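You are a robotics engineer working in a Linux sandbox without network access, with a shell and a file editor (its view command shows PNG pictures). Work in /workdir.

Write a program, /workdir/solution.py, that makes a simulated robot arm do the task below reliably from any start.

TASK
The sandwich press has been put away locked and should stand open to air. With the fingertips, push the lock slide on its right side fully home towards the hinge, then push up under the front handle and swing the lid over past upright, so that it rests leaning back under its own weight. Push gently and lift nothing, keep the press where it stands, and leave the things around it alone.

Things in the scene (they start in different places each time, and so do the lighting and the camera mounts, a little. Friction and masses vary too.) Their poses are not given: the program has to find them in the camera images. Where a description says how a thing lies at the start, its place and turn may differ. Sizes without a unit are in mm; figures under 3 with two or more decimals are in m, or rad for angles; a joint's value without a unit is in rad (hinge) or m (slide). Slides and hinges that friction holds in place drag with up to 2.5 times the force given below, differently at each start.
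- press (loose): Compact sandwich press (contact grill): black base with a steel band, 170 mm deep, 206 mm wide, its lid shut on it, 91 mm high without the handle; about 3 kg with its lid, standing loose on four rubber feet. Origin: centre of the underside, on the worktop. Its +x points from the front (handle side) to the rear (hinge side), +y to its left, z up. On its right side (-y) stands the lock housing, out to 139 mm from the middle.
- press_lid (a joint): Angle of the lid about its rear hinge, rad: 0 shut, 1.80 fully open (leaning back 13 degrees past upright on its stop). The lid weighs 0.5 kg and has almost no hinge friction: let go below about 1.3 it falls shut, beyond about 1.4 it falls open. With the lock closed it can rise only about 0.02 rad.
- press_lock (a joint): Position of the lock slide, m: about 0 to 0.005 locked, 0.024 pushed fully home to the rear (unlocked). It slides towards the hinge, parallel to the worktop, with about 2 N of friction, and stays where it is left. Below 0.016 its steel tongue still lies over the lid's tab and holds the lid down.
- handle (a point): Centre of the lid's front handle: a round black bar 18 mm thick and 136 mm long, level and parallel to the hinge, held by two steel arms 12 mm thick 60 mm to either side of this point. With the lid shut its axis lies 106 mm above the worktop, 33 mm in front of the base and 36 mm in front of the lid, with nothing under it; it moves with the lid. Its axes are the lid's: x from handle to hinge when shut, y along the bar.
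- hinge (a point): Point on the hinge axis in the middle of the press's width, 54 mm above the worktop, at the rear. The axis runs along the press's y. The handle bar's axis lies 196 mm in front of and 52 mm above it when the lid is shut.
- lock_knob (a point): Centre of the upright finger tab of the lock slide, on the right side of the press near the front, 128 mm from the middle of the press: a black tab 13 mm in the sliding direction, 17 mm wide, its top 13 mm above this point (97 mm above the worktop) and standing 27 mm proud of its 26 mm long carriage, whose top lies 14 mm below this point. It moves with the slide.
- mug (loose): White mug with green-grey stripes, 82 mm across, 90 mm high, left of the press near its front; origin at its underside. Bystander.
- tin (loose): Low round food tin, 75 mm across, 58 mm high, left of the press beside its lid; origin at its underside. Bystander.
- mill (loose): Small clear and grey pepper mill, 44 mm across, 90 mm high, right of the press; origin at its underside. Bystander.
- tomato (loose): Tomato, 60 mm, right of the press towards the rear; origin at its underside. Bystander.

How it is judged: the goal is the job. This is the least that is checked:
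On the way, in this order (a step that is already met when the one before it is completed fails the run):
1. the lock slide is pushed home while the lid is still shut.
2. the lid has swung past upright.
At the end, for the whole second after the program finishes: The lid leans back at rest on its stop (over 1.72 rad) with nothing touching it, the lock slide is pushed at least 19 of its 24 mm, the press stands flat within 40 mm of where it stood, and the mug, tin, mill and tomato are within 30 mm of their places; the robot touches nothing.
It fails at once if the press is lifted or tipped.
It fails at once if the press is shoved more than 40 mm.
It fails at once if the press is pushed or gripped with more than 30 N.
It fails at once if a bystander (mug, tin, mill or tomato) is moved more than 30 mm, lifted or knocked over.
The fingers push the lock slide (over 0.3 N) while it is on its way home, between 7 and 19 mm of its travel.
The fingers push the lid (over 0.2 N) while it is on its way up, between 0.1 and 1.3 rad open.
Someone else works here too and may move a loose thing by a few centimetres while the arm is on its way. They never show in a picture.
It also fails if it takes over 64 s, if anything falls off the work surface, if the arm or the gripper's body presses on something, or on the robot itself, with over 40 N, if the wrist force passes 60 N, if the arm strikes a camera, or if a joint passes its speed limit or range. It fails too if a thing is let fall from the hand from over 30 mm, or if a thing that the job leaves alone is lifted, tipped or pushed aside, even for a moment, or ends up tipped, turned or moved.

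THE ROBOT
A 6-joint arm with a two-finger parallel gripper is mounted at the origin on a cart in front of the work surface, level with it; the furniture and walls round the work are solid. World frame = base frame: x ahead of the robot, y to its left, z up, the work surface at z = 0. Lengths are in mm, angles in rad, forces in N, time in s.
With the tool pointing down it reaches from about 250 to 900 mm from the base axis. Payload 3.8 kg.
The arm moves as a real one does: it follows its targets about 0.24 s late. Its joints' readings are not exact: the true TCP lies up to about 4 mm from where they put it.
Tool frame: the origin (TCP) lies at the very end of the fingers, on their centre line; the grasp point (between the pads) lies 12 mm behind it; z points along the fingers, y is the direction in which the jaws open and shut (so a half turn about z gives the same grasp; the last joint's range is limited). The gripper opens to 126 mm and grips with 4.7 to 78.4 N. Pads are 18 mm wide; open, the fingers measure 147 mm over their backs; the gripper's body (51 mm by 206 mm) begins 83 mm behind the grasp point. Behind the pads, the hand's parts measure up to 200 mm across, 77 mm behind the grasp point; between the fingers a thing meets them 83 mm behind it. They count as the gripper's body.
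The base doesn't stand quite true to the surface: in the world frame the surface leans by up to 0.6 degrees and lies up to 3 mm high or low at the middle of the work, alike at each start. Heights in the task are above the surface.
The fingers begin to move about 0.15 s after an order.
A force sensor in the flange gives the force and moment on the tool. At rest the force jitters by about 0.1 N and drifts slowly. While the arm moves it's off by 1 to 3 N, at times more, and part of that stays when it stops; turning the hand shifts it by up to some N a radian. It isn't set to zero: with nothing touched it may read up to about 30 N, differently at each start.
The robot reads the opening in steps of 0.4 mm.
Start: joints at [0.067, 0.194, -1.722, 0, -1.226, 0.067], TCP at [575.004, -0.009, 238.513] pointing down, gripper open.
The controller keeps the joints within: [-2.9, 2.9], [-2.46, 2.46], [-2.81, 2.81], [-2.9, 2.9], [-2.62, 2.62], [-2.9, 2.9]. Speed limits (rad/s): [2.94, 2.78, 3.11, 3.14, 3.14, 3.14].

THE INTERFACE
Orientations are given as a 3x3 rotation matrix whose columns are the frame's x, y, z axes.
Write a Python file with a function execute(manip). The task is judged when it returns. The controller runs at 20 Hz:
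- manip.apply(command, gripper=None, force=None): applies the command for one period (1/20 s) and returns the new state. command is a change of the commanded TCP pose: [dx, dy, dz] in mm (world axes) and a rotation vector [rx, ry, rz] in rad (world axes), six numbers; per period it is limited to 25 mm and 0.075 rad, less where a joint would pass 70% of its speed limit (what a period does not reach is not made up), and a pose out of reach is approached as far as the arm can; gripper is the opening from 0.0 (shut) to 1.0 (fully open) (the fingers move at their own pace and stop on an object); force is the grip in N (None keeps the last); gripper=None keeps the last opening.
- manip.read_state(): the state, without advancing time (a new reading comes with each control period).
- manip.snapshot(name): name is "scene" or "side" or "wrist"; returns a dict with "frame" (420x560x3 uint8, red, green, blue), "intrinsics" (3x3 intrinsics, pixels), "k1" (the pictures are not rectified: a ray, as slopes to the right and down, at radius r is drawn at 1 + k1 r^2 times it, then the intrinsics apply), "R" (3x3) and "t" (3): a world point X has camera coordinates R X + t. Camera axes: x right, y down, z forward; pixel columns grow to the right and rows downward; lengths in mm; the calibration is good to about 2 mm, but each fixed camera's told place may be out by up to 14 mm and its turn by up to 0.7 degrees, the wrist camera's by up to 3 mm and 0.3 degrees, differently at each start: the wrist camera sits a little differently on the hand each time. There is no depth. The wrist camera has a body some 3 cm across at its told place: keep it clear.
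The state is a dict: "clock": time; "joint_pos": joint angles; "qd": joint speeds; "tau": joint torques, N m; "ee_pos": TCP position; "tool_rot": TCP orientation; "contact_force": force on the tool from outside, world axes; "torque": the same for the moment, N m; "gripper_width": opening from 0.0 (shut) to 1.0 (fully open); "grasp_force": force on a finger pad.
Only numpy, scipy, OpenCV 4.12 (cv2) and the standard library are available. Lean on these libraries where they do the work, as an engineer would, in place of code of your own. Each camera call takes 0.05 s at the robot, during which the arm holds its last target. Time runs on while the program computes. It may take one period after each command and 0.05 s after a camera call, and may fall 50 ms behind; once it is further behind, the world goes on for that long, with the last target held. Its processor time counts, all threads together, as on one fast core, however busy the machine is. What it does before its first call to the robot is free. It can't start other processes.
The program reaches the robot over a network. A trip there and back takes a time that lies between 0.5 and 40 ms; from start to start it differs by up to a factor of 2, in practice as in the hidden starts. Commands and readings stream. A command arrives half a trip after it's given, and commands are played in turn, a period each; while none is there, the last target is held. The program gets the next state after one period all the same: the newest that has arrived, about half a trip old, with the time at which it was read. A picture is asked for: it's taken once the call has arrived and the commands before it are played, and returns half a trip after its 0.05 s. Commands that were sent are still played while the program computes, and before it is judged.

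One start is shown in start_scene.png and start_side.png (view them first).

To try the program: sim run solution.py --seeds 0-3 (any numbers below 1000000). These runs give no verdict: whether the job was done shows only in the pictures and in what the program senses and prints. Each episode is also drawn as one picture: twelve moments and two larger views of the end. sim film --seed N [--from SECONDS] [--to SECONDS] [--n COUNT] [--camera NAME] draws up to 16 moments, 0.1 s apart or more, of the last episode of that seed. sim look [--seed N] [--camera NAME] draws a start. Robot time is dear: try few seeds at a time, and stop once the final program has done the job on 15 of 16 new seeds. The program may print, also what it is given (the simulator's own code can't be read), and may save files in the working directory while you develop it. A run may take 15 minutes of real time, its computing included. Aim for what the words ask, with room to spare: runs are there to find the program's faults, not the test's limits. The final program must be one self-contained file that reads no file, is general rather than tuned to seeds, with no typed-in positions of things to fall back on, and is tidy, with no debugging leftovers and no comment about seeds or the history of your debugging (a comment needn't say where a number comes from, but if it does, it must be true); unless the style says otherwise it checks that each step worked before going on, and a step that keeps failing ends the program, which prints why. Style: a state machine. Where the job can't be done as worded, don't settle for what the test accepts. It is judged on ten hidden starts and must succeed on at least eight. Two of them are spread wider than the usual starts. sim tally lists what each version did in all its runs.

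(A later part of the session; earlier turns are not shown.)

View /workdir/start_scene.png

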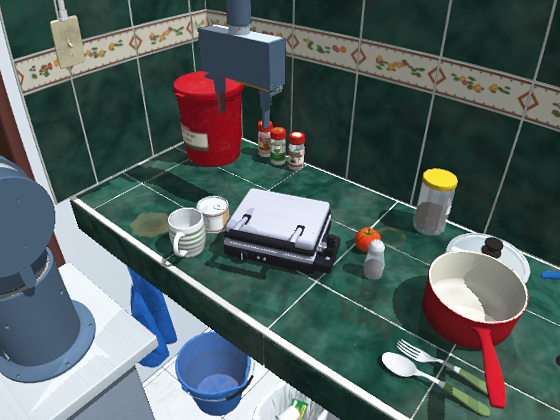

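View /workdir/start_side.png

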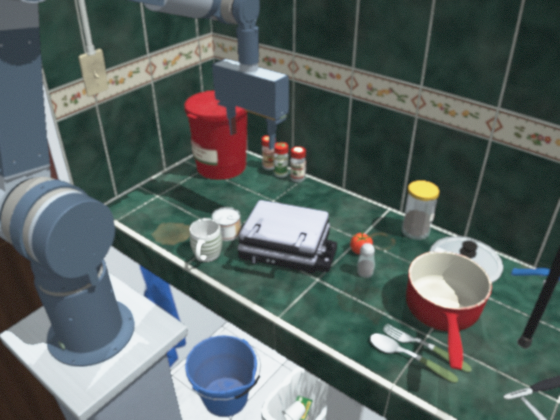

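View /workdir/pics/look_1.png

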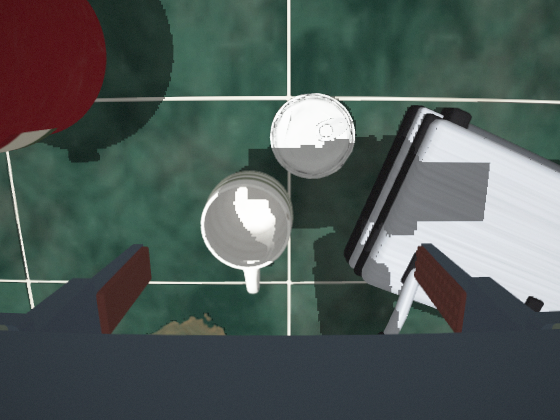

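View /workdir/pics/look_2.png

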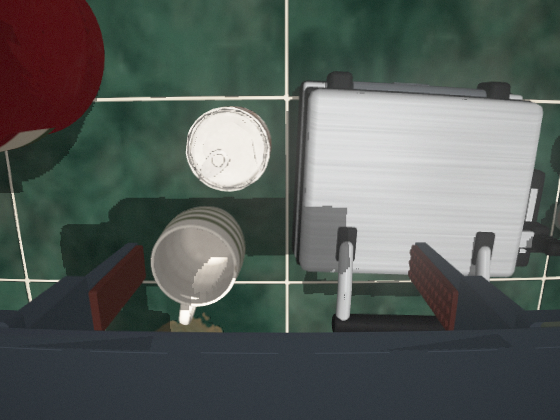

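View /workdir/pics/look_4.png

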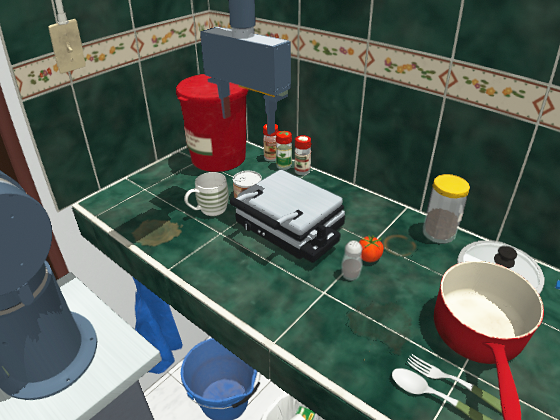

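```bash
cd /workdir; for s in 2 3 4 5 6 7 8 9 10 11 12 13; do sim look --seed $s --camera scene; done >/dev/null; ls pics; python3 -c "
import cv2,numpy as np
im=[cv2.imread(f'pics/look_{i}.png') for i in range(5,17)]
print(im[0].shape)
im=[i[60:360,100:500] for i in im]
cv2.imwrite('m.png',np.vstack([np.hstack(im[k*4:k*4+4]) for k in range(3)]))"
```

View /workdir/m.png

```text
look_1.png
look_10.png
look_11.png
look_12.png
look_13.png
look_14.png
look_15.png
look_16.png
look_2.png
look_3.png
look_4.png
look_5.png
look_6.png
look_7.png
look_8.png
look_9.png
(420, 560, 3)
```

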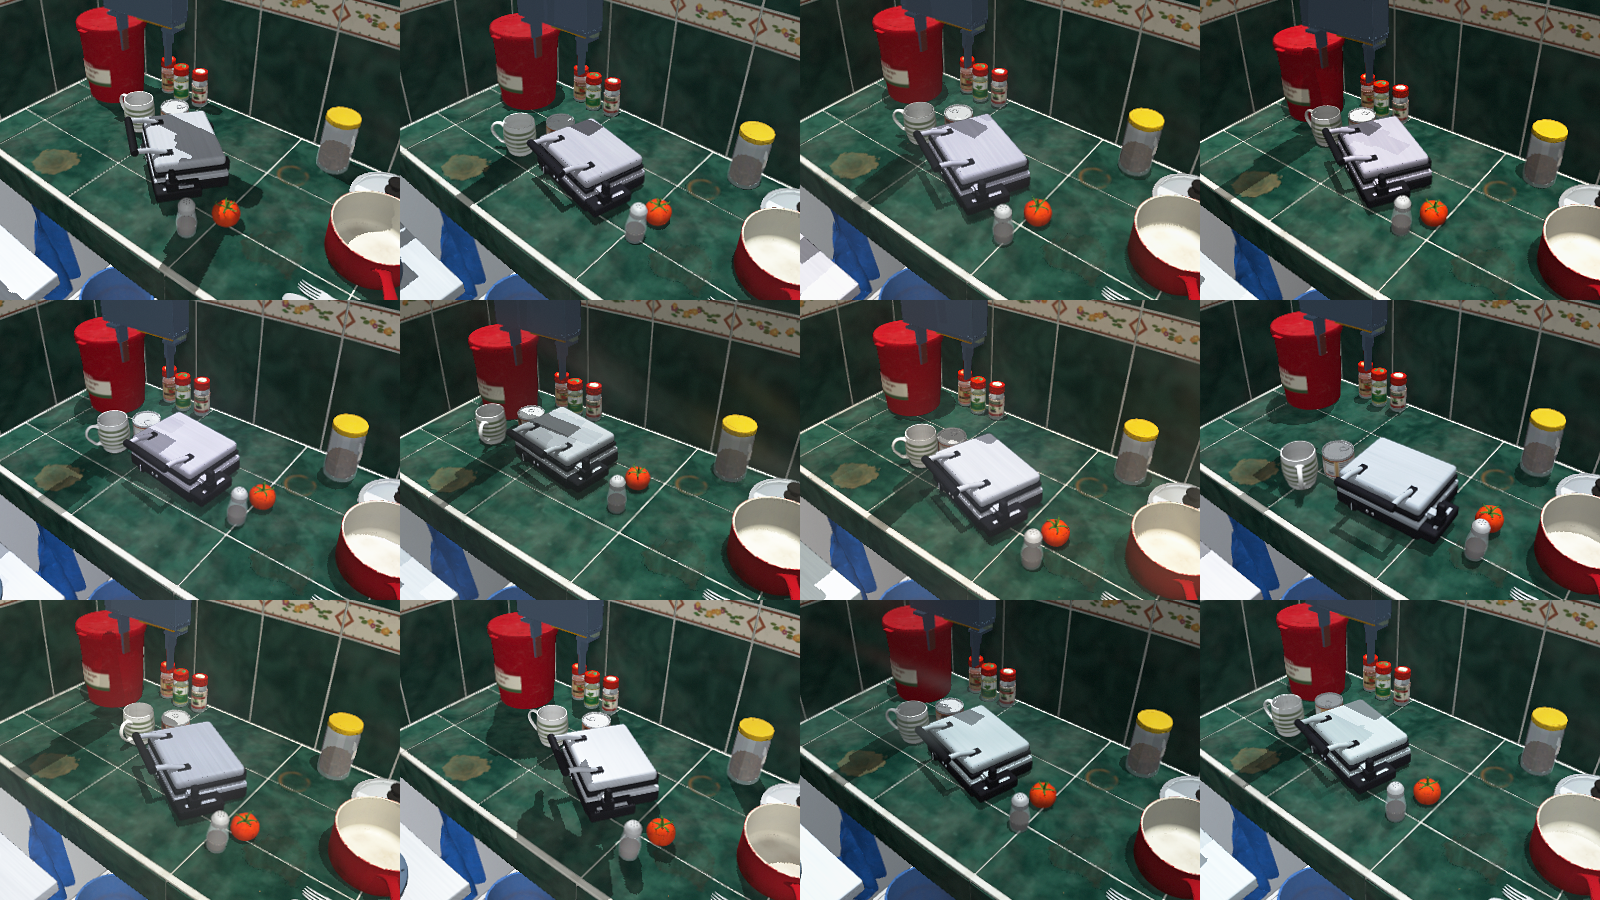

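```bash
cd /workdir; mkdir -p d; cat > survey.py <<'E'
import numpy as np, pickle, time, os
from scipy.spatial.transform import Rotation as Rot
def execute(m):
    s=m.read_state(); print(s)
    log=[];pics=[]
    P=np.array(s['ee_pos'],float);R=np.array(s['tool_rot']);R0=R.copy()
    def snap(n):
        d=m.snapshot(n); d['state']=m.read_state(); d['name']=n; pics.append(d); return d
    def go(p,Rn,g=None,v=12):
        nonlocal P,R
        rv=Rot.from_matrix(Rn@R.T).as_rotvec(); d=np.array(p)-P
        n=int(max(np.linalg.norm(d)/v,np.linalg.norm(rv)/.03,4))+1
        w=np.diff((1-np.cos(np.linspace(0,np.pi,n+1)))/2)
        for k in w: log.append(m.apply(list(d*k)+list(rv*k),g))
        for k in range(12): log.append(m.apply([0]*6))
        P=np.array(p,float);R=Rn
        print(p,log[-1]['ee_pos'],log[-1]['joint_pos'],log[-1]['contact_force'])
    for n in('scene','side','wrist'):
        d=snap(n); print(n,d['intrinsics'],d['k1'],d['R'],d['t'],-np.array(d['R']).T@d['t'])
    go([520,-140,330],R0); snap('wrist');snap('scene');snap('side')
    go([480,-140,240],R0); snap('wrist')
    go([520,-260,200],R0,0.0); snap('wrist');snap('scene');snap('side')
    go([430,-140,240],Rot.from_euler('y',-0.6).as_matrix()@R0); snap('wrist');snap('scene');snap('side')
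    go([460,-100,260],Rot.from_euler('z',-0.4).as_matrix()@Rot.from_euler('y',-1.1).as_matrix()@R0); snap('wrist');snap('scene');snap('side')
    k=len(os.listdir('d'))
    pickle.dump((log,pics),open(f'd/survey{k}.pk','wb'))
E
sim run survey.py --seeds 0; ls d
```

```text
seed 0: ran (9.03 s)
  peaks (forces smoothed over 0.04 s; joint_speed as a share of its limit): {'wrist_N': 2.02, 'joint_speed': 0.69}
  printed:
    {'clock': 0.0, 'joint_pos': array([ 6.72044055e-02,  1.94218489e-01, -1.72382556e+00,  7.80064951e-05,
           -1.22570097e+00,  6.71959951e-02]), 'qd': array([ 1.80902681e-03, -1.04928215e-03, -3.87916532e-03, -1.68304017e-03,
           -2.55325344e-03, -5.50031308e-05]), 'tau': array([-2.53370050e-01, -3.42948315e+01,  2.34821067e+01, -9.65008426e-01,
           -9.30971003e-03,  2.56535364e-02]), 'ee_pos': array([ 5.74205399e+02, -3.44505443e-02,  2.37406460e+02]), 'tool_rot': array([[ 9.99997683e-01, -1.79803272e-05, -2.15243271e-03],
           [-1.81338323e-05, -9.99999997e-01, -7.12975623e-05],
           [-2.15243142e-03,  7.13364290e-05, -9.99997681e-01]]), 'contact_force': array([ 3.2681973 ,  5.79942333, -9.68328329]), 'torque': array([ 0.10738351, -0.08500811, -0.01400282]), 'grasp_force': 0.0, 'gripper_width': 0.9986445783132529}
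    scene [[439.16701371   0.         282.40813597]
     [  0.         439.16701371 206.37809722]
     [  0.           0.           1.        ]] -0.13819053416681326 [[ 0.62182285 -0.78215852 -0.03955255]
     [-0.48099166 -0.34156083 -0.80745478]
     [ 0.61804803  0.52111828 -0.58860205]] [-435.44603497  266.67882424  789.45889597] [ -88.88293088 -660.90224251  662.78521675]
    side [[504.92963493   0.         286.03722983]
     [  0.         504.92963493 211.33234177]
     [  0.           0.           1.        ]] -0.13102928952229273 [[ 0.59278003 -0.80473532 -0.03182608]
     [-0.48072577 -0.32185131 -0.81566811]
     [ 0.64615368  0.49881138 -0.57764403]] [-422.32401531  266.72559074 1107.12824925] [-336.80788557 -806.26124509  843.64466918]
    wrist [[402.97046956   0.         285.83363559]
     [  0.         402.97046956 202.13255095]
     [  0.           0.           1.        ]] -0.08161780603034952 [[ 3.13346664e-04 -9.99999932e-01  1.91986032e-04]
     [-9.69298582e-01 -2.56519713e-04  2.45886545e-01]
     [-2.45886479e-01 -2.63139517e-04 -9.69298597e-01]] [ -1.45320366 524.63984135 563.54122189] [647.10027641  -1.17033314 417.23811701]
    [520, -140, 330] [ 520.83955091 -139.08418299  330.27879332] [-1.89299592e-01  6.61103707e-02 -1.68062511e+00  7.96978338e-05
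     -1.39600330e+00 -1.90473017e-01] [  3.64693639   6.40323179 -10.12653705]
    [480, -140, 240] [ 481.58351316 -140.03105099  242.20576791] [-2.05940486e-01  3.51310470e-02 -1.89026765e+00  7.94640164e-05
     -1.21537115e+00 -2.06051399e-01] [  3.20749301   5.96194121 -10.07385612]
    [520, -260, 200] [ 520.727211   -258.99690673  201.82129916] [-3.95133006e-01  2.36309029e-01 -1.74742180e+00  7.54243875e-05
     -1.15699349e+00 -3.96267933e-01] [  2.68688563   6.03401061 -10.17447639]
    [430, -140, 240] [ 431.25584747 -140.4279501   240.78040436] [-0.40900774 -0.46747475 -2.38267239  0.35535452 -0.69936877 -0.62088596] [ 3.47993631  5.66588832 -9.50165161]
    [460, -100, 260] [ 449.46912217 -120.17655516  254.25281763] [-0.08414793 -0.68214136 -2.75867164 -0.99985218 -0.23510626  1.09622273] [ 5.43725438  5.55015837 -9.19280036]
seed 0 drawn, picture: /workdir/pics/film_1_0.png
1 run
survey0.pk
```

```bash
cd /workdir; python3 -c "
import pickle,cv2,numpy as np
log,pics=pickle.load(open('d/survey0.pk','rb'))
print([p['name'] for p in pics], pics[0].keys())
w=[p['frame'][:,:,::-1] for p in pics if p['name']=='wrist']
cv2.imwrite('m.png',np.vstack([np.hstack(w[:3]),np.hstack(w[3:])]))
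w=[p['frame'][:,:,::-1] for p in pics if p['name']=='scene']
cv2.imwrite('m2.png',np.vstack([np.hstack(w[1:3]),np.hstack(w[3:])]))
for p in pics:
  if p['name']=='wrist':
    s=p['state'];Rt=s['tool_rot'];c=-p['R'].T@p['t'];print(Rt.T@(c-s['ee_pos']),(p['R']@Rt).round(3).tolist())
"
```

View /workdir/m.png

View /workdir/m2.png

View /workdir/pics/film_1_0.png

```text
['scene', 'side', 'wrist', 'wrist', 'scene', 'side', 'wrist', 'wrist', 'scene', 'side', 'wrist', 'scene', 'side', 'wrist', 'scene', 'side'] dict_keys(['frame', 'intrinsics', 'k1', 'R', 't', 'state', 'name'])
[  72.50896831    1.14760322 -179.98949751] [[0.0, 1.0, -0.0], [-0.97, 0.0, -0.244], [-0.244, 0.0, 0.97]]
[  72.55495329    0.99027954 -179.7460597 ] [[0.0, 1.0, -0.0], [-0.97, 0.0, -0.244], [-0.244, 0.0, 0.97]]
[  72.66302668    1.16738529 -180.28945836] [[0.0, 1.0, -0.0], [-0.97, 0.0, -0.244], [-0.244, 0.0, 0.97]]
[  72.42552269    0.95499705 -180.18205096] [[0.0, 1.0, -0.0], [-0.97, 0.0, -0.244], [-0.244, 0.0, 0.97]]
[  72.66222117    1.27214    -179.80505912] [[0.0, 1.0, -0.0], [-0.97, 0.0, -0.244], [-0.244, 0.0, 0.97]]
[  72.48799452    1.45002765 -179.94876555] [[-0.0, 1.0, -0.001], [-0.97, -0.001, -0.244], [-0.244, 0.0, 0.97]]
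```

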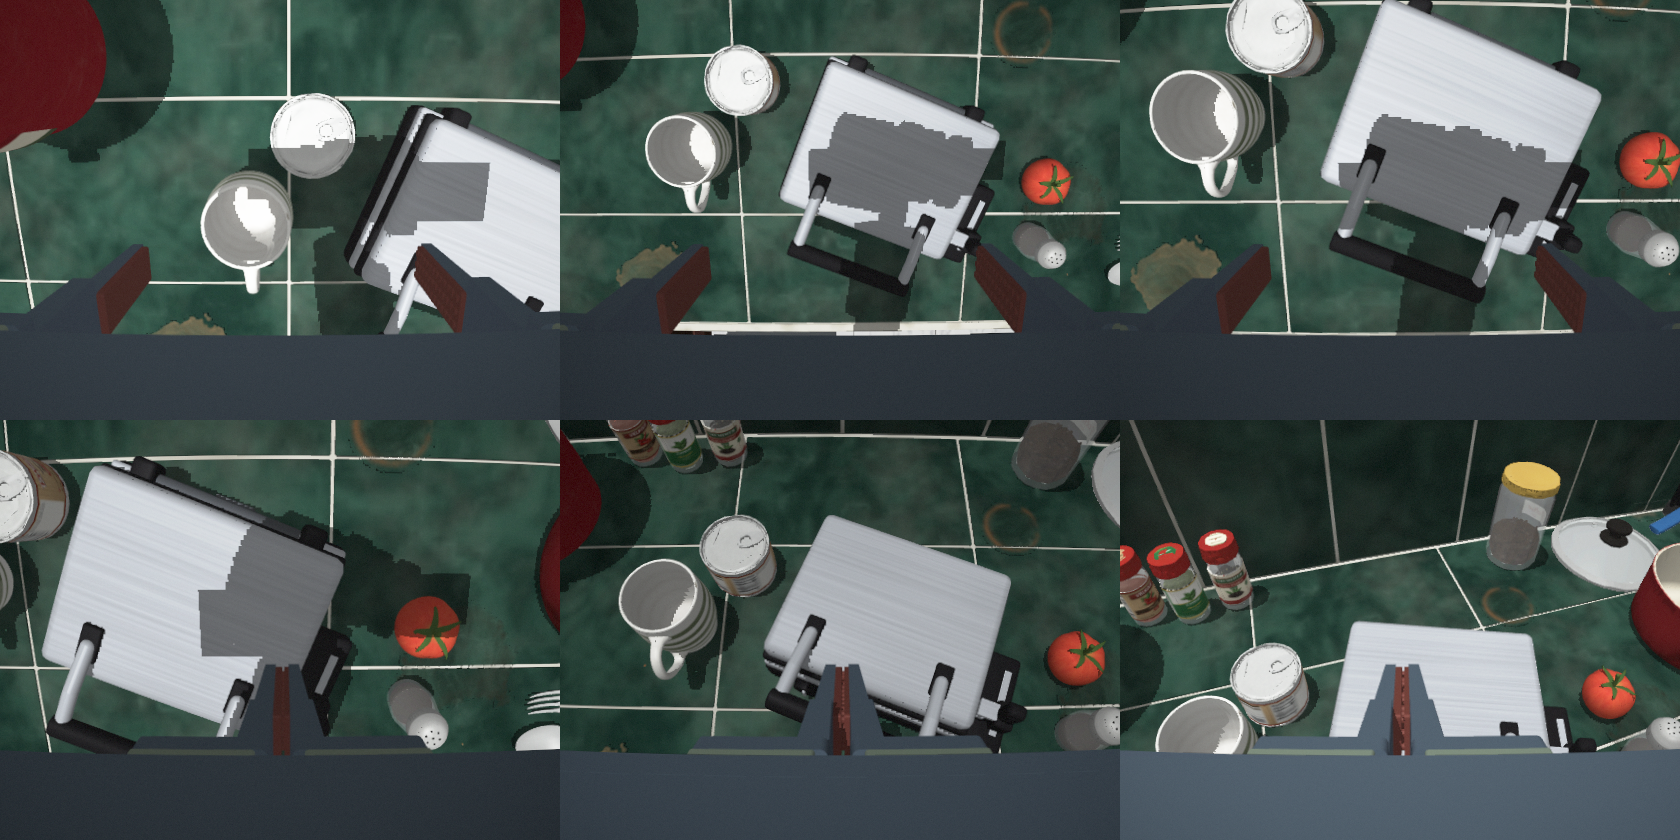

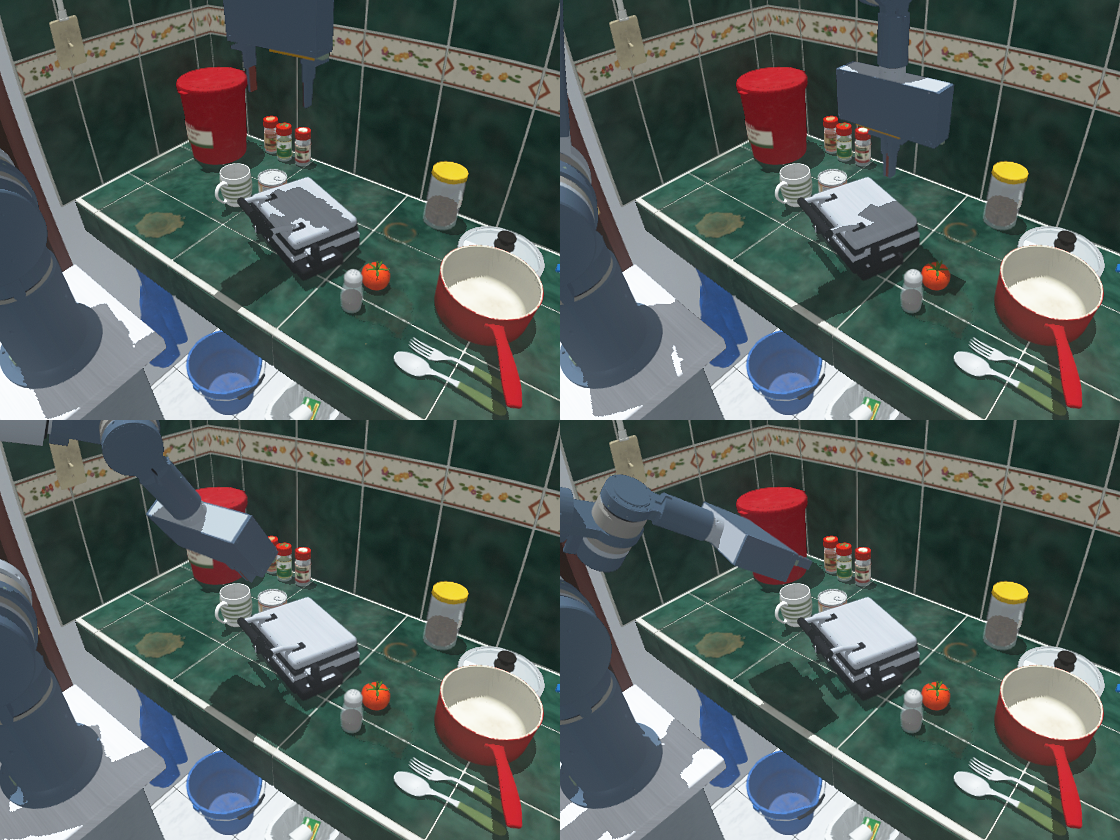

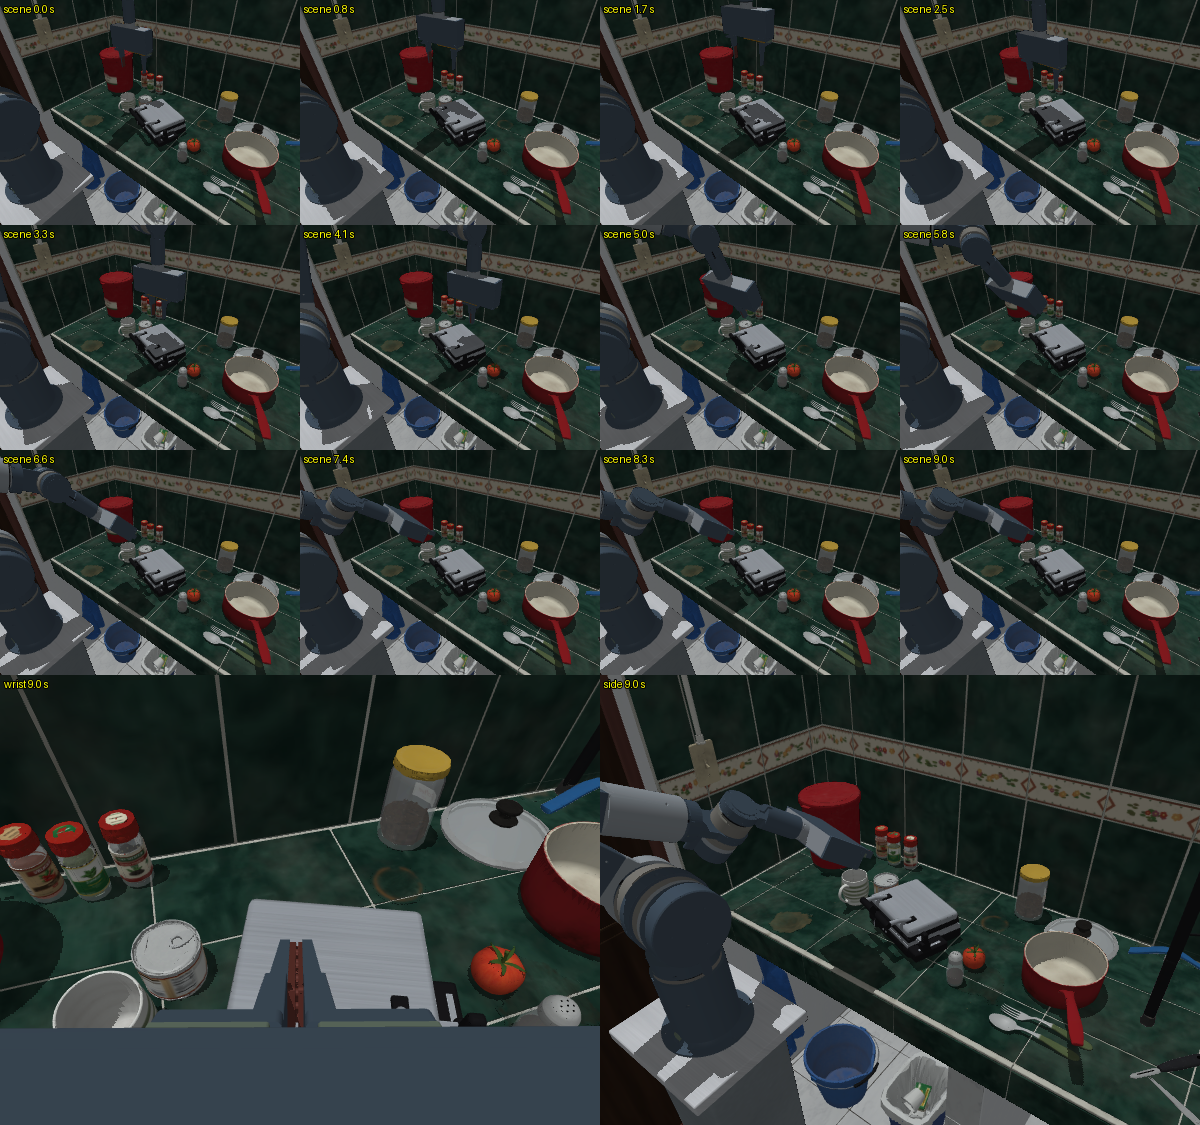

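```bash
cd /workdir; cat > kin.py <<'E'
import pickle,numpy as np
from scipy.spatial.transform import Rotation as Rot
from scipy.optimize import least_squares
log,pics=pickle.load(open('d/survey0.pk','rb'))
def r(a,t): return Rot.from_euler(a,t).as_matrix()
def fk(q,p,sg=(1,1,1,1,1,1)):
    R=r('z',q[0]);P=R@np.array([p[0],p[1],p[2]])
    R=R@r('y',q[1]);P=P+R@np.array([0,0,p[3]])
    R=R@r('y',-q[2]);P=P+R@np.array([p[4],0,p[5]])
    R=R@r('z',sg[3]*q[3]);P=P+R@np.array([0,p[6],0])
    R=R@r('y',-q[4]);P=P+R@np.array([p[7],0,p[8]])
    R=R@r('z',sg[5]*q[5])
    return P,R
if __name__=='__main__':
  for s4 in(1,-1):
    for s6 in (1,-1):
        sg=(1,1,1,s4,1,s6)
        f=least_squares(lambda p:np.concatenate([fk(s['joint_pos'],p,sg)[0]-s['ee_pos'] for s in log[::3]]),[0,0,300,400,0,400,0,0,300])
        print(sg,f.x.round(2),np.abs(f.fun).max(), (fk(log[-1]['joint_pos'],f.x,sg)[1].T@log[-1]['tool_rot']).round(3).tolist())
E
python3 kin.py
python3 -c "
import pickle,cv2,numpy as np
log,pics=pickle.load(open('d/survey0.pk','rb'))
w=[p['frame'][:,:,::-1] for p in pics if p['name']=='wrist']
g=lambda a:cv2.resize((255*(a/255.)**.55).astype('uint8'),None,fx=4,fy=4,interpolation=cv2.INTER_CUBIC)
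s=[p['frame'][:,:,::-1] for p in pics if p['name']=='scene']
cv2.imwrite('m.png',np.vstack([np.hstack([g(w[2][140:320,320:520]),g(w[4][180:360,320:520])]),np.hstack([g(w[1][140:320,280:480]),g(s[3][130:310,200:400])])]))
"
```

View /workdir/m.png

```text
(1, 1, 1, 1, 1, 1) [  0.    15.4  309.58 459.83  -0.   515.69 -54.02   0.   347.86] 4.234834705130197e-10 [[-1.0, -0.0, -0.0], [0.0, -1.0, 0.0], [0.0, -0.0, 1.0]]
(1, 1, 1, 1, 1, -1) [  0.    15.4  309.58 459.83  -0.   515.69 -54.02   0.   347.86] 4.234834705130197e-10 [[0.582, 0.813, 0.0], [-0.813, 0.582, -0.0], [0.0, -0.0, 1.0]]
(1, 1, 1, -1, 1, 1) [   6.83 -103.12   69.5    94.85 -206.45  411.73   81.    -72.7   -27.84] 43.71659563876983 [[0.4, -0.853, -0.335], [0.916, 0.355, 0.188], [-0.042, -0.382, 0.923]]
(1, 1, 1, -1, 1, -1) [   6.83 -103.12   69.5    94.85 -206.45  411.73   81.    -72.7   -27.84] 43.71659563876983 [[-0.977, 0.208, 0.042], [-0.208, -0.9, -0.382], [-0.042, -0.382, 0.923]]
```

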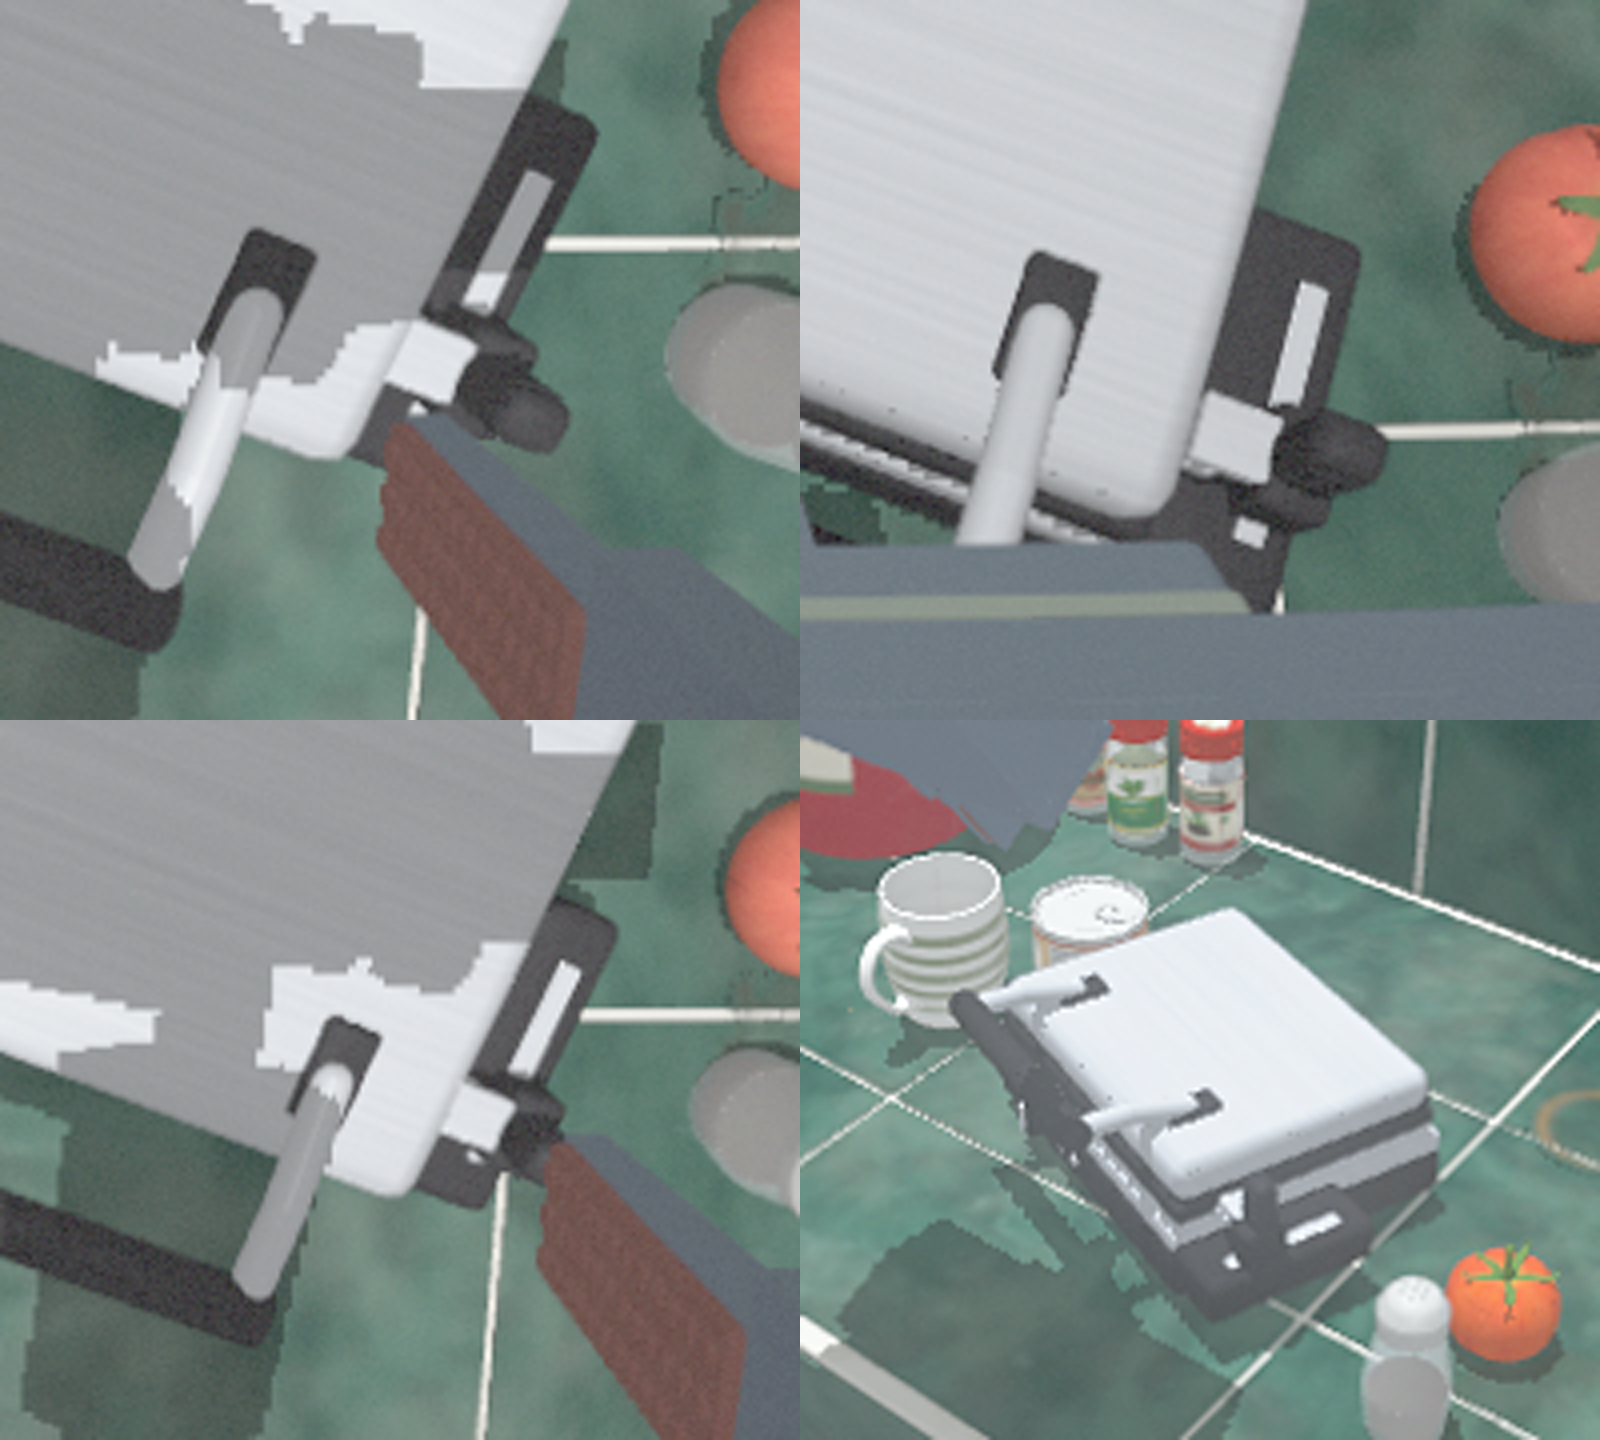

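```bash
cd /workdir; cat > vis.py <<'E'
import pickle,cv2,numpy as np
def proj(d,X):
    c=X@d['R'].T+d['t']; u=c[...,:2]/c[...,2:]; u=u*(1+d['k1']*(u**2).sum(-1,keepdims=True))
    K=d['intrinsics']; return u*[K[0,0],K[1,1]]+K[:2,2]
def toW(pose,X):
    c,s=np.cos(pose[2]),np.sin(pose[2]); return X@np.array([[c,s,0],[-s,c,0],[0,0,1]])+[pose[0],pose[1],0]
def rect(d,pose,z,xr=(-150,120),yr=(-160,130),k=3):
    xs=np.arange(xr[1],xr[0],-1/k);ys=np.arange(yr[1],yr[0],-1/k)
    Y,X=np.meshgrid(ys,xs);uv=proj(d,toW(pose,np.dstack([X,Y,0*X+z]))).astype('f4')
    im=cv2.remap(d['frame'][:,:,::-1],uv,None,cv2.INTER_CUBIC)
    im=(255*(im/255.)**.6).astype('uint8')
    for x in range(-200,200,20):
        if xr[0]<x<xr[1]:
            r=int((xr[1]-x)*k); im[r,::4]=(0,255,255); cv2.putText(im,str(x),(0,r),0,.4,(0,255,255))
    for y in range(-200,200,20):
        if yr[0]<y<yr[1]:
            r=int((yr[1]-y)*k); im[::4,r]=(0,255,255); cv2.putText(im,str(y),(r,10),0,.4,(0,255,255))
    return im
def back(d,uv,z):
    K=d['intrinsics'];u=cv2.undistortPoints(np.array(uv,float).reshape(-1,1,2),K,np.array([d['k1'],0,0,0]))[:,0]
    r=np.c_[u,np.ones(len(u))]@d['R'];c=-d['R'].T@d['t'];return c+r*((z-c[2])/r[:,2:])
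E
python3 -c "
from vis import *
log,pics=pickle.load(open('d/survey0.pk','rb'))
w=[p for p in pics if p['name']=='wrist']
c=back(w[1],[[270,58],[442,128],[385,261],[218,195]],88);print(c)
e=c[0]-c[1]+c[3]-c[2];yaw=np.arctan2(e[1],e[0])-np.pi/2;pose=[*c.mean(0)[:2],yaw];print(pose)
cv2.imwrite('m.png',np.vstack([np.hstack([rect(w[1],pose,91),rect(w[2],pose,91)]),np.hstack([rect(w[3],pose,91),rect(w[4],pose,91)])]))
"
```

View /workdir/m.png

```text
[[ 635.70151583 -124.21626321   88.        ]
 [ 567.30765691 -303.83974758   88.        ]
 [ 418.49152188 -252.43567163   88.        ]
 [ 494.74195829  -67.12804793   88.        ]]
[np.float64(529.0606632262851), np.float64(-186.9049325857729), np.float64(-0.37736498963129583)]
```

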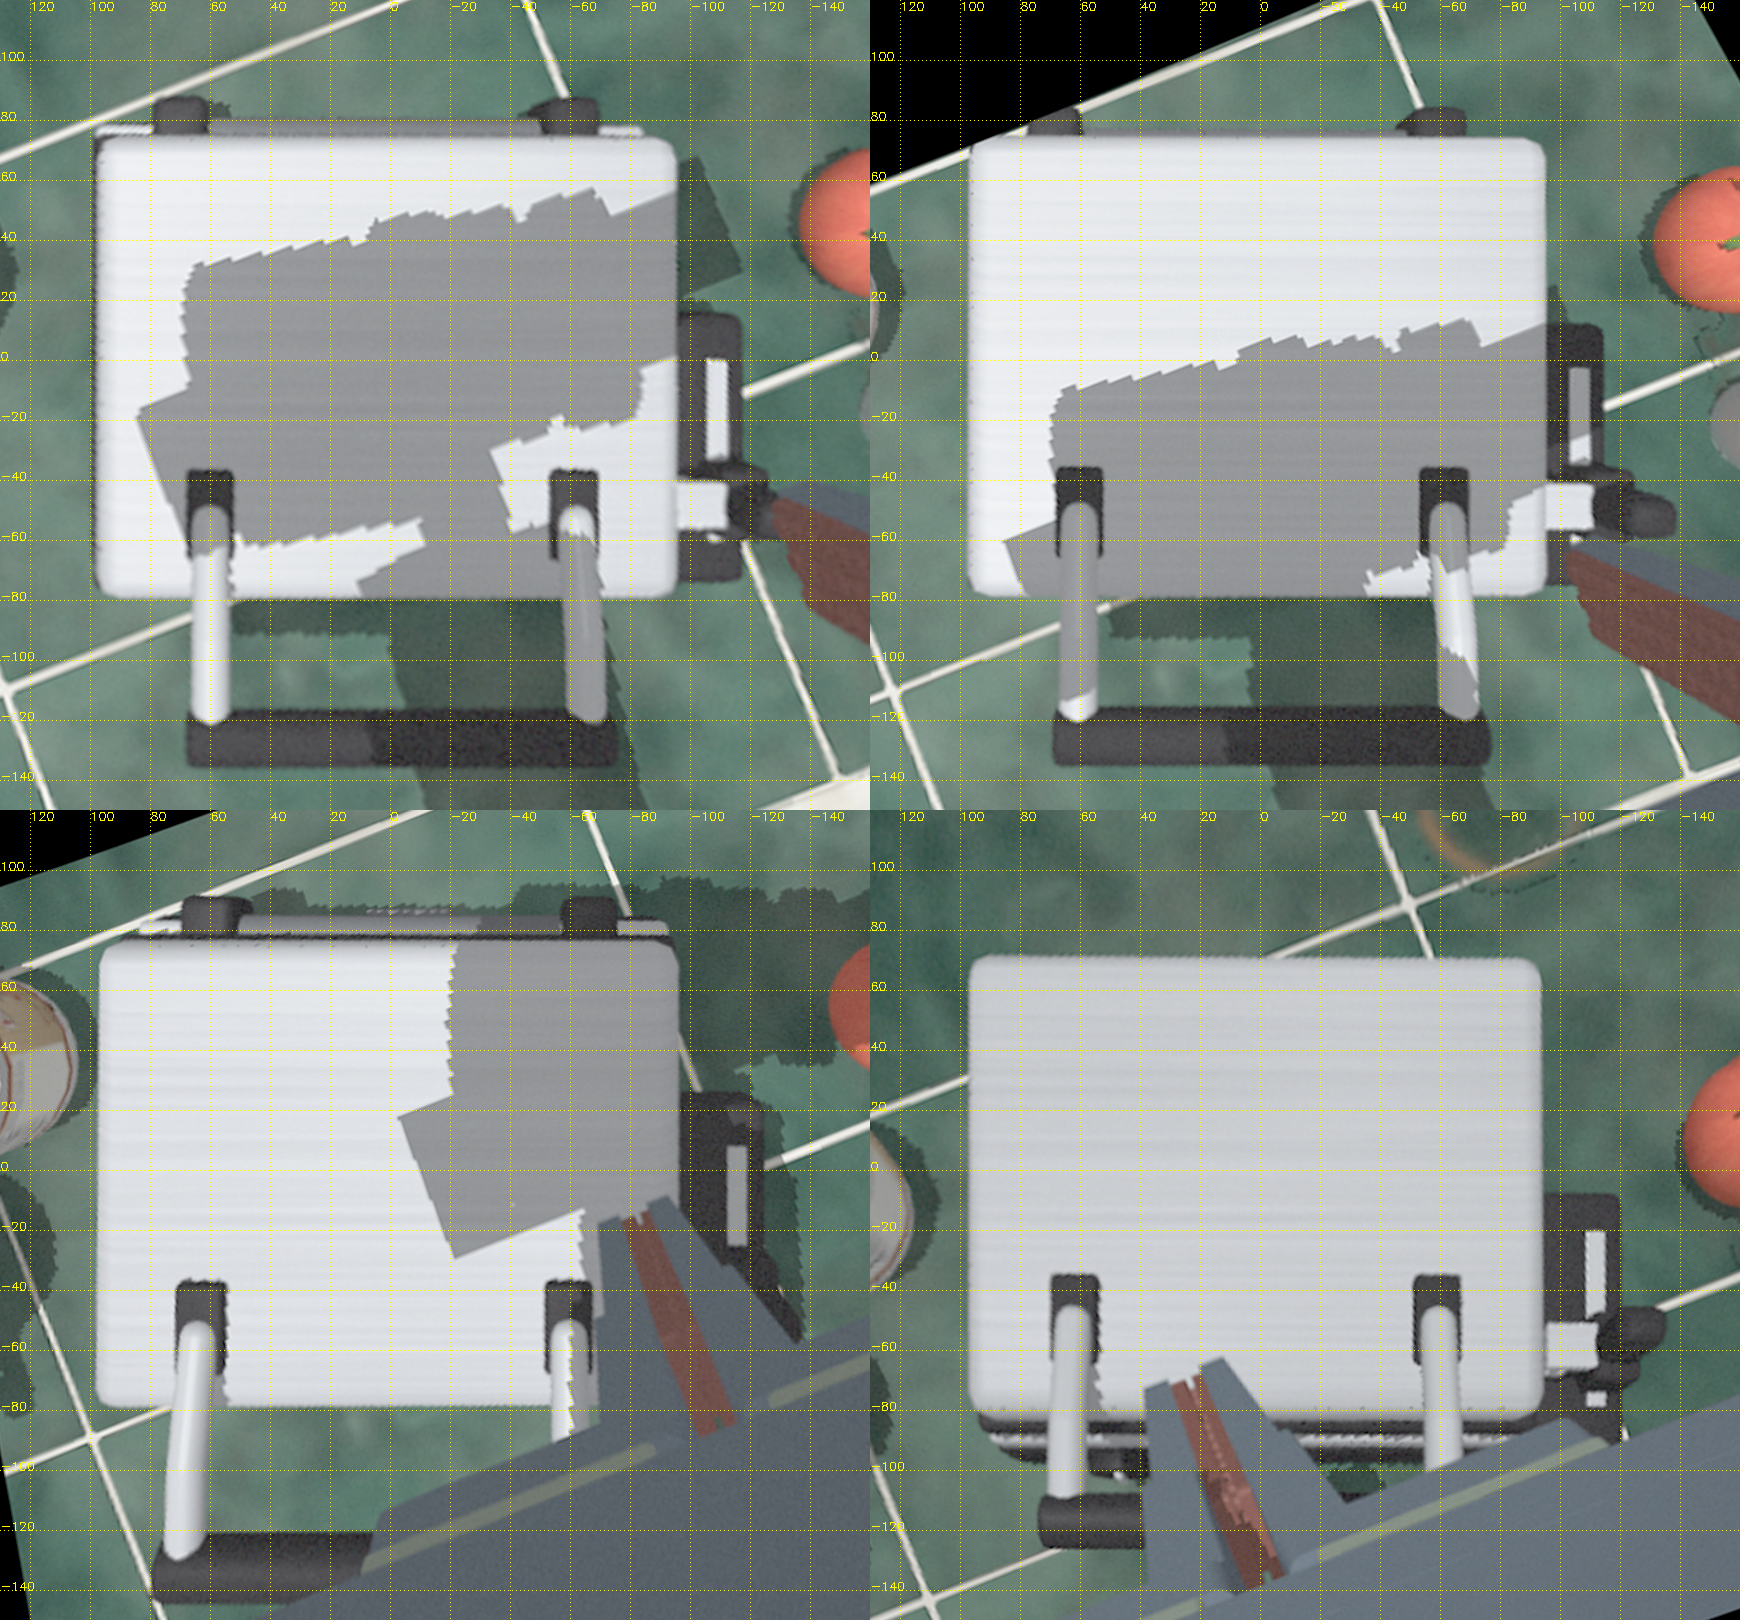

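```bash
cd /workdir; cat > cal.py <<'E'
from vis import *
from scipy.optimize import least_squares
from scipy.ndimage import map_coordinates, gaussian_filter1d
log,pics=pickle.load(open('d/survey0.pk','rb'))
w=[p for p in pics if p['name']=='wrist']
pose=[531.5,-187.5,-0.378]
for p in pics:
    g=p['frame'].min(2).astype('f4'); 
    X=toW(pose,np.array([[x,y,91] for x in range(-30,70,5) for y in range(-80,80,5)],float)); uv=proj(p,X)
    print(p['name'],np.percentile(g,[10,25,50,75]),np.percentile(map_coordinates(g,uv.T[::-1],order=1),[5,50,95]))
def edge(d,P,n,sign=1,rng=8):
    g=np.log(d['frame'].min(2).astype('f4')+10)
    s=np.arange(-rng,rng,.25); X=toW(pose,P+s[:,None]*n); uv=proj(d,X)
    if (uv<3).any() or (uv[:,0]>556).any() or (uv[:,1]>325).any(): return None
    pr=np.exp(map_coordinates(g,uv.T[::-1],order=1)); gr=-sign*gaussian_filter1d(pr,2,order=1)
    return s[gr.argmax()]
E=dict(front=([[-82,y,86] for y in range(-40,41,8)],[-1,0,0]),rear=([[72,y,86] for y in range(-40,41,8)],[1,0,0]),
left=([[x,98,86] for x in range(-60,60,10)],[0,1,0]),right=([[x,-98,86] for x in range(-30,60,10)],[0,-1,0]),
blkL=([[-39,y,95] for y in range(56,65,2)],[-1,0,0]),blkR=([[-39,-y,95] for y in range(56,65,2)],[-1,0,0]),
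bLo=([[x,67,95] for x in range(-50,-41,2)],[0,-1,0]),bLi=([[x,53,95] for x in range(-50,-41,2)],[0,1,0]),
bRo=([[x,-67,95] for x in range(-50,-41,2)],[0,1,0]),bRi=([[x,-53,95] for x in range(-50,-41,2)],[0,-1,0]),
aLo=([[x,66,103] for x in range(-106,-92,2)],[0,1,0]),aLi=([[x,54,103] for x in range(-106,-92,2)],[0,-1,0]),
aRo=([[x,-66,103] for x in range(-106,-92,2)],[0,-1,0]),aRi=([[x,-54,103] for x in range(-106,-92,2)],[0,1,0]),
barF=([[-127,y,106] for y in range(10,50,4)],[1,0,0]),barR=([[-109,y,106] for y in range(10,50,4)],[-1,0,0]))
for d in w[:5]:
    c=-d['R'].T@d['t']-[*pose[:2],0]; print('cam',toW([0,0,-pose[2]],c).round())
    o={}
    for k,(P,n) in E.items():
        r=[edge(d,np.array(p,float),np.array(n)) for p in P]; r=[x for x in r if x is not None]
        if r:o[k]=float(np.median(r))
    print(o)
E
python3 cal.py
```

```text
scene [ 28.  37.  56. 106.] [113.87967567 216.87245941 220.22914886]
side [33. 39. 60. 99.] [107.13088112 215.3664856  218.        ]
wrist [33. 47. 54. 70.] [  0.         219.85164642 226.28383179]
wrist [33. 41. 46. 64.] [101.7181572  106.18501282 223.77306213]
scene [ 28.  37.  54. 101.] [107.65592651 112.05889511 216.09937744]
side [32. 39. 59. 94.] [106.07844124 116.17619705 216.08190384]
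wrist [ 36.  43.  50. 104.] [104.38275642 208.92198181 221.01878128]
wrist [31. 41. 46. 99.] [101.55780449 198.85923767 212.07766571]
scene [ 29.  38.  57. 108.] [111.43326721 213.0644455  218.87412109]
side [ 33.  40.  61. 101.] [ 76.93030014 212.54756927 217.56651917]
wrist [25. 36. 52. 66.] [164.72390747 172.13201141 177.97643585]
scene [ 29.  39.  57. 110.] [213.05973663 217.77410126 220.59660187]
side [ 35.  41.  64. 107.] [111.51675644 222.8828125  224.9820282 ]
wrist [24. 30. 58. 83.] [ 83.81599808 206.62809753 211.14328995]
scene [ 29.  39.  57. 105.] [213.06649246 217.80318451 220.70220184]
side [ 34.  41.  63. 106.] [110.12326889 220.88910675 222.98365402]
cam [ 39. 216. 417.]
{'front': 0.25, 'rear': 1.0, 'left': 1.5, 'blkL': -7.0, 'blkR': -2.25, 'bLo': 0.5, 'bLi': -1.0, 'bRo': -4.0, 'bRi': -0.5, 'aLo': -3.375, 'aLi': 4.875}
cam [ 40.  67. 510.]
{'front': 1.25, 'rear': 0.0, 'left': -0.25, 'right': -0.5, 'blkL': -1.0, 'blkR': -1.0, 'bLo': -0.75, 'bLi': -1.25, 'bRo': -1.5, 'bRi': -1.0, 'aLo': -0.25, 'aLi': 0.0, 'aRo': 1.75, 'aRi': -1.25, 'barF': -5.0, 'barR': 3.875}
cam [  4.  51. 422.]
{'front': 0.5, 'rear': 0.75, 'left': -0.25, 'right': -0.25, 'blkL': -1.75, 'blkR': -1.5, 'bLo': -1.0, 'bLi': -1.0, 'bRo': -1.5, 'bRi': -1.0, 'aLo': 0.0, 'aLi': 0.25, 'aRo': 2.0, 'aRi': -1.5, 'barF': -4.5, 'barR': 3.25}
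cam [ 84. -45. 382.]
{'front': 1.75, 'rear': 2.0, 'left': 1.5, 'right': -0.5, 'blkL': -1.5, 'blkR': -1.75, 'bLo': -3.0, 'bLi': -0.25, 'bRo': -0.5, 'bRi': -1.5, 'aLo': 3.5, 'aLi': -3.75, 'barR': 3.25}
cam [-149.  -10.  430.]
{'front': 2.5, 'rear': -0.5, 'left': 0.25, 'right': -2.75, 'blkL': -0.75, 'blkR': -0.75, 'bLo': -1.75, 'bLi': -0.5, 'bRo': 0.5, 'bRi': -2.5, 'aLo': 1.5, 'aLi': -1.25, 'aRo': -1.0, 'aRi': 0.25, 'barF': 0.25, 'barR': -2.0}
```

```bash
cd /workdir; cat > ik.py <<'E'
from kin import *
par=[0,15.4,309.58,459.83,0,515.69,-54.02,0,347.86]
F=np.diag([-1,-1,1.])
def ik(P,R,q):
    def f(q):
        p,Rr=fk(q,par); return np.r_[(p-P)/300,Rot.from_matrix(Rr@F@R.T).as_rotvec()]
    return least_squares(f,q,method='lm').x
D=np.diag([1,-1,-1.])
if __name__=='__main__':
  for (x,y) in((470,-100),(500,-160),(530,-190),(580,-120),(660,-220)):
    for yaw in(-.7,-.3,.3,.6):
        out=[]
        for a in (30,38,45):
            a=np.radians(a);q=np.array([0,.19,-1.72,0,-1.2,0])
            Rz=r('z',yaw);P=Rz@[-118-26*np.cos(a)-10*np.sin(a),0,106-26*np.sin(a)+10*np.cos(a)]+[x,y,0]
            for k in(0,.5,1): R=Rz@r('y',-a*k)@D;q=ik(P,R,q)
            W=P-347.9*R[:,2]-[0,0,309.6]
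            out.append(f'{np.linalg.norm(W):4.0f} {q[1:].round(2)}')
        print(x,y,yaw,*out)
  for s in log[:28]: print(round(s['clock'],3),s['ee_pos'].round(1),s['contact_force'].round(1))
E
python3 ik.py
```

```text
470 -100 -0.7  266 [-0.3  -2.68 -0.78 -0.74  1.81]  244 [-0.25 -2.74 -1.02 -0.78  2.15]  231 [-0.15 -2.78 -1.21 -0.85  2.43]
470 -100 -0.3  189 [-0.64 -2.82 -0.46 -0.53  0.81]  142 [-0.75 -2.95 -0.77 -0.47  1.15]  104 [-0.81 -3.06 -1.13 -0.4   1.49]
470 -100 0.3  271 [-0.28 -2.53  0.69 -0.75 -1.55]  250 [-0.23 -2.56  0.93 -0.82 -1.91]  238 [-0.13 -2.57  1.09 -0.91 -2.2 ]
470 -100 0.6  360 [-0.04 -2.33  0.68 -0.91 -1.9 ]  355 [ 0.04 -2.33  0.83 -0.98 -2.14]  354 [ 0.12 -2.33  0.94 -1.06 -2.33]
500 -160 -0.7  276 [-0.27 -2.66 -0.82 -0.59  1.62]  245 [-0.25 -2.75 -1.18 -0.61  2.03]  224 [-0.18 -2.8  -1.48 -0.67  2.37]
500 -160 -0.3  226 [-0.46 -2.72 -0.22 -0.37  0.34]  178 [-0.52 -2.86 -0.57 -0.17  0.68]  139 [-0.59 -2.98 -1.33  0.07  1.26]
500 -160 0.3  334 [-0.1  -2.39  0.72 -0.76 -1.65]  315 [-0.05 -2.41  0.94 -0.82 -1.96]  305 [ 0.03 -2.43  1.1  -0.9  -2.22]
500 -160 0.6  425 [ 0.1  -2.19  0.67 -0.93 -1.93]  421 [ 0.17 -2.18  0.82 -1.   -2.14]  421 [ 0.24 -2.18  0.92 -1.08 -2.3 ]
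530 -190 -0.7  301 [-0.19 -2.61 -0.85 -0.51  1.54]  266 [-0.18 -2.7  -1.3  -0.5   2.  ]  242 [-0.13 -2.76 -1.68 -0.57  2.39]
530 -190 -0.3  262 [-0.32 -2.63 -0.09 -0.31  0.14]  214 [-0.35 -2.76 -0.39 -0.08  0.43]  178 [-0.33 -2.75  0.47  0.07 -0.44]
530 -190 0.3  374 [-0.01 -2.3   0.72 -0.75 -1.65]  356 [ 0.04 -2.32  0.95 -0.81 -1.95]  345 [ 0.11 -2.34  1.11 -0.88 -2.19]
530 -190 0.6  466 [ 0.18 -2.09  0.67 -0.94 -1.91]  461 [ 0.24 -2.09  0.82 -1.   -2.11]  461 [ 0.31 -2.08  0.93 -1.08 -2.26]
580 -120 -0.7  359 [-0.04 -2.48 -0.87 -0.59  1.72]  331 [-0.02 -2.56 -1.22 -0.61  2.11]  313 [ 0.04 -2.61 -1.49 -0.68  2.41]
580 -120 -0.3  291 [-0.22 -2.61 -0.56 -0.3   0.82]  246 [-0.25 -2.75 -1.89 -0.07  1.97]  210 [-0.24 -2.72 -3.44 -0.13  3.4 ]
580 -120 0.3  361 [-0.04 -2.33  0.72 -0.63 -1.43]  334 [-0.01 -2.37  1.01 -0.67 -1.81]  315 [ 0.05 -2.4   1.23 -0.75 -2.11]
580 -120 0.6  446 [ 0.14 -2.13  0.7  -0.84 -1.77]  434 [ 0.19 -2.15  0.89 -0.9  -2.01]  428 [ 0.25 -2.15  1.02 -0.97 -2.2 ]
660 -220 -0.7  426 [ 0.1  -2.33 -0.87 -0.44  1.46]  391 [ 0.11 -2.43 -1.42 -0.42  2.  ]  365 [ 0.14 -2.49 -1.84 -0.49  2.41]
660 -220 -0.3  388 [ 0.02 -2.35 -0.13 -0.25  0.18]  343 [ 0.01 -2.48 -0.48 -0.    0.5 ]  308 [ 0.04 -2.48  0.29  0.17 -0.24]
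660 -220 0.3  483 [ 0.22 -2.05  0.7  -0.69 -1.48]  459 [ 0.24 -2.08  0.97 -0.71 -1.79]  443 [ 0.28 -2.11  1.17 -0.77 -2.04]
660 -220 0.6  571 [ 0.38 -1.83  0.66 -0.92 -1.75]  561 [ 0.41 -1.85  0.84 -0.96 -1.95]  556 [ 0.46 -1.85  0.97 -1.02 -2.1 ]
0.208 [574.2  -0.  237.4] [ 3.2  5.8 -9.6]
0.258 [574.2  -0.  237.4] [ 3.2  6.  -9.6]
0.308 [574.2  -0.  237.4] [ 3.4  5.7 -9.8]
0.358 [ 5.742e+02 -3.000e-01  2.374e+02] [ 3.3  6.6 -9.7]
0.408 [573.8  -2.  238.2] [  3.4   6.8 -10.1]
0.458 [571.9  -6.1 240.7] [  3.1   6.9 -10.8]
0.508 [569.3 -12.7 245.2] [  2.9   7.7 -11.1]
0.558 [566.  -21.6 251.4] [  2.7   8.  -11.4]
0.608 [562.  -32.2 258.6] [ 2.8  6.9 -9.7]
0.658 [557.  -44.2 266.1] [ 2.8  7.1 -9.8]
0.708 [551.5 -57.  273.9] [ 1.4  5.8 -9.7]
0.758 [546.3 -70.2 282.3] [ 0.6  4.6 -9.1]
0.808 [541.5 -83.3 291.1] [  1.7   5.2 -10.1]
0.858 [537.1 -95.9 299.6] [ 3.7  3.6 -9.8]
0.908 [ 533.  -107.3  307.4] [  2.7   4.6 -10.5]
0.958 [ 529.4 -117.1  314.1] [ 1.9  4.6 -9.6]
1.008 [ 526.5 -124.9  319.3] [ 3.3  5.4 -9.9]
1.058 [ 524.4 -130.5  323.2] [ 2.5  5.7 -9.5]
1.108 [ 522.9 -134.1  325.7] [  3.1   5.6 -10. ]
1.158 [ 522.1 -136.3  327.3] [ 3.2  5.4 -9.8]
1.208 [ 521.5 -137.5  328.2] [  3.5   6.3 -10. ]
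1.258 [ 521.1 -138.1  328.7] [ 3.4  5.8 -9.8]
1.308 [ 520.9 -138.4  329.1] [ 2.8  6.1 -9.5]
1.358 [ 520.9 -138.6  329.4] [ 3.1  6.1 -9.9]
1.408 [ 520.8 -138.8  329.7] [  3.5   6.5 -10.1]
1.458 [ 520.8 -138.9  330. ] [  3.3   6.1 -10.3]
1.508 [ 520.8 -139.1  330.3] [  3.6   6.4 -10.1]
1.708 [ 520.8 -139.6  330.9] [  3.4   6.4 -10. ]
```

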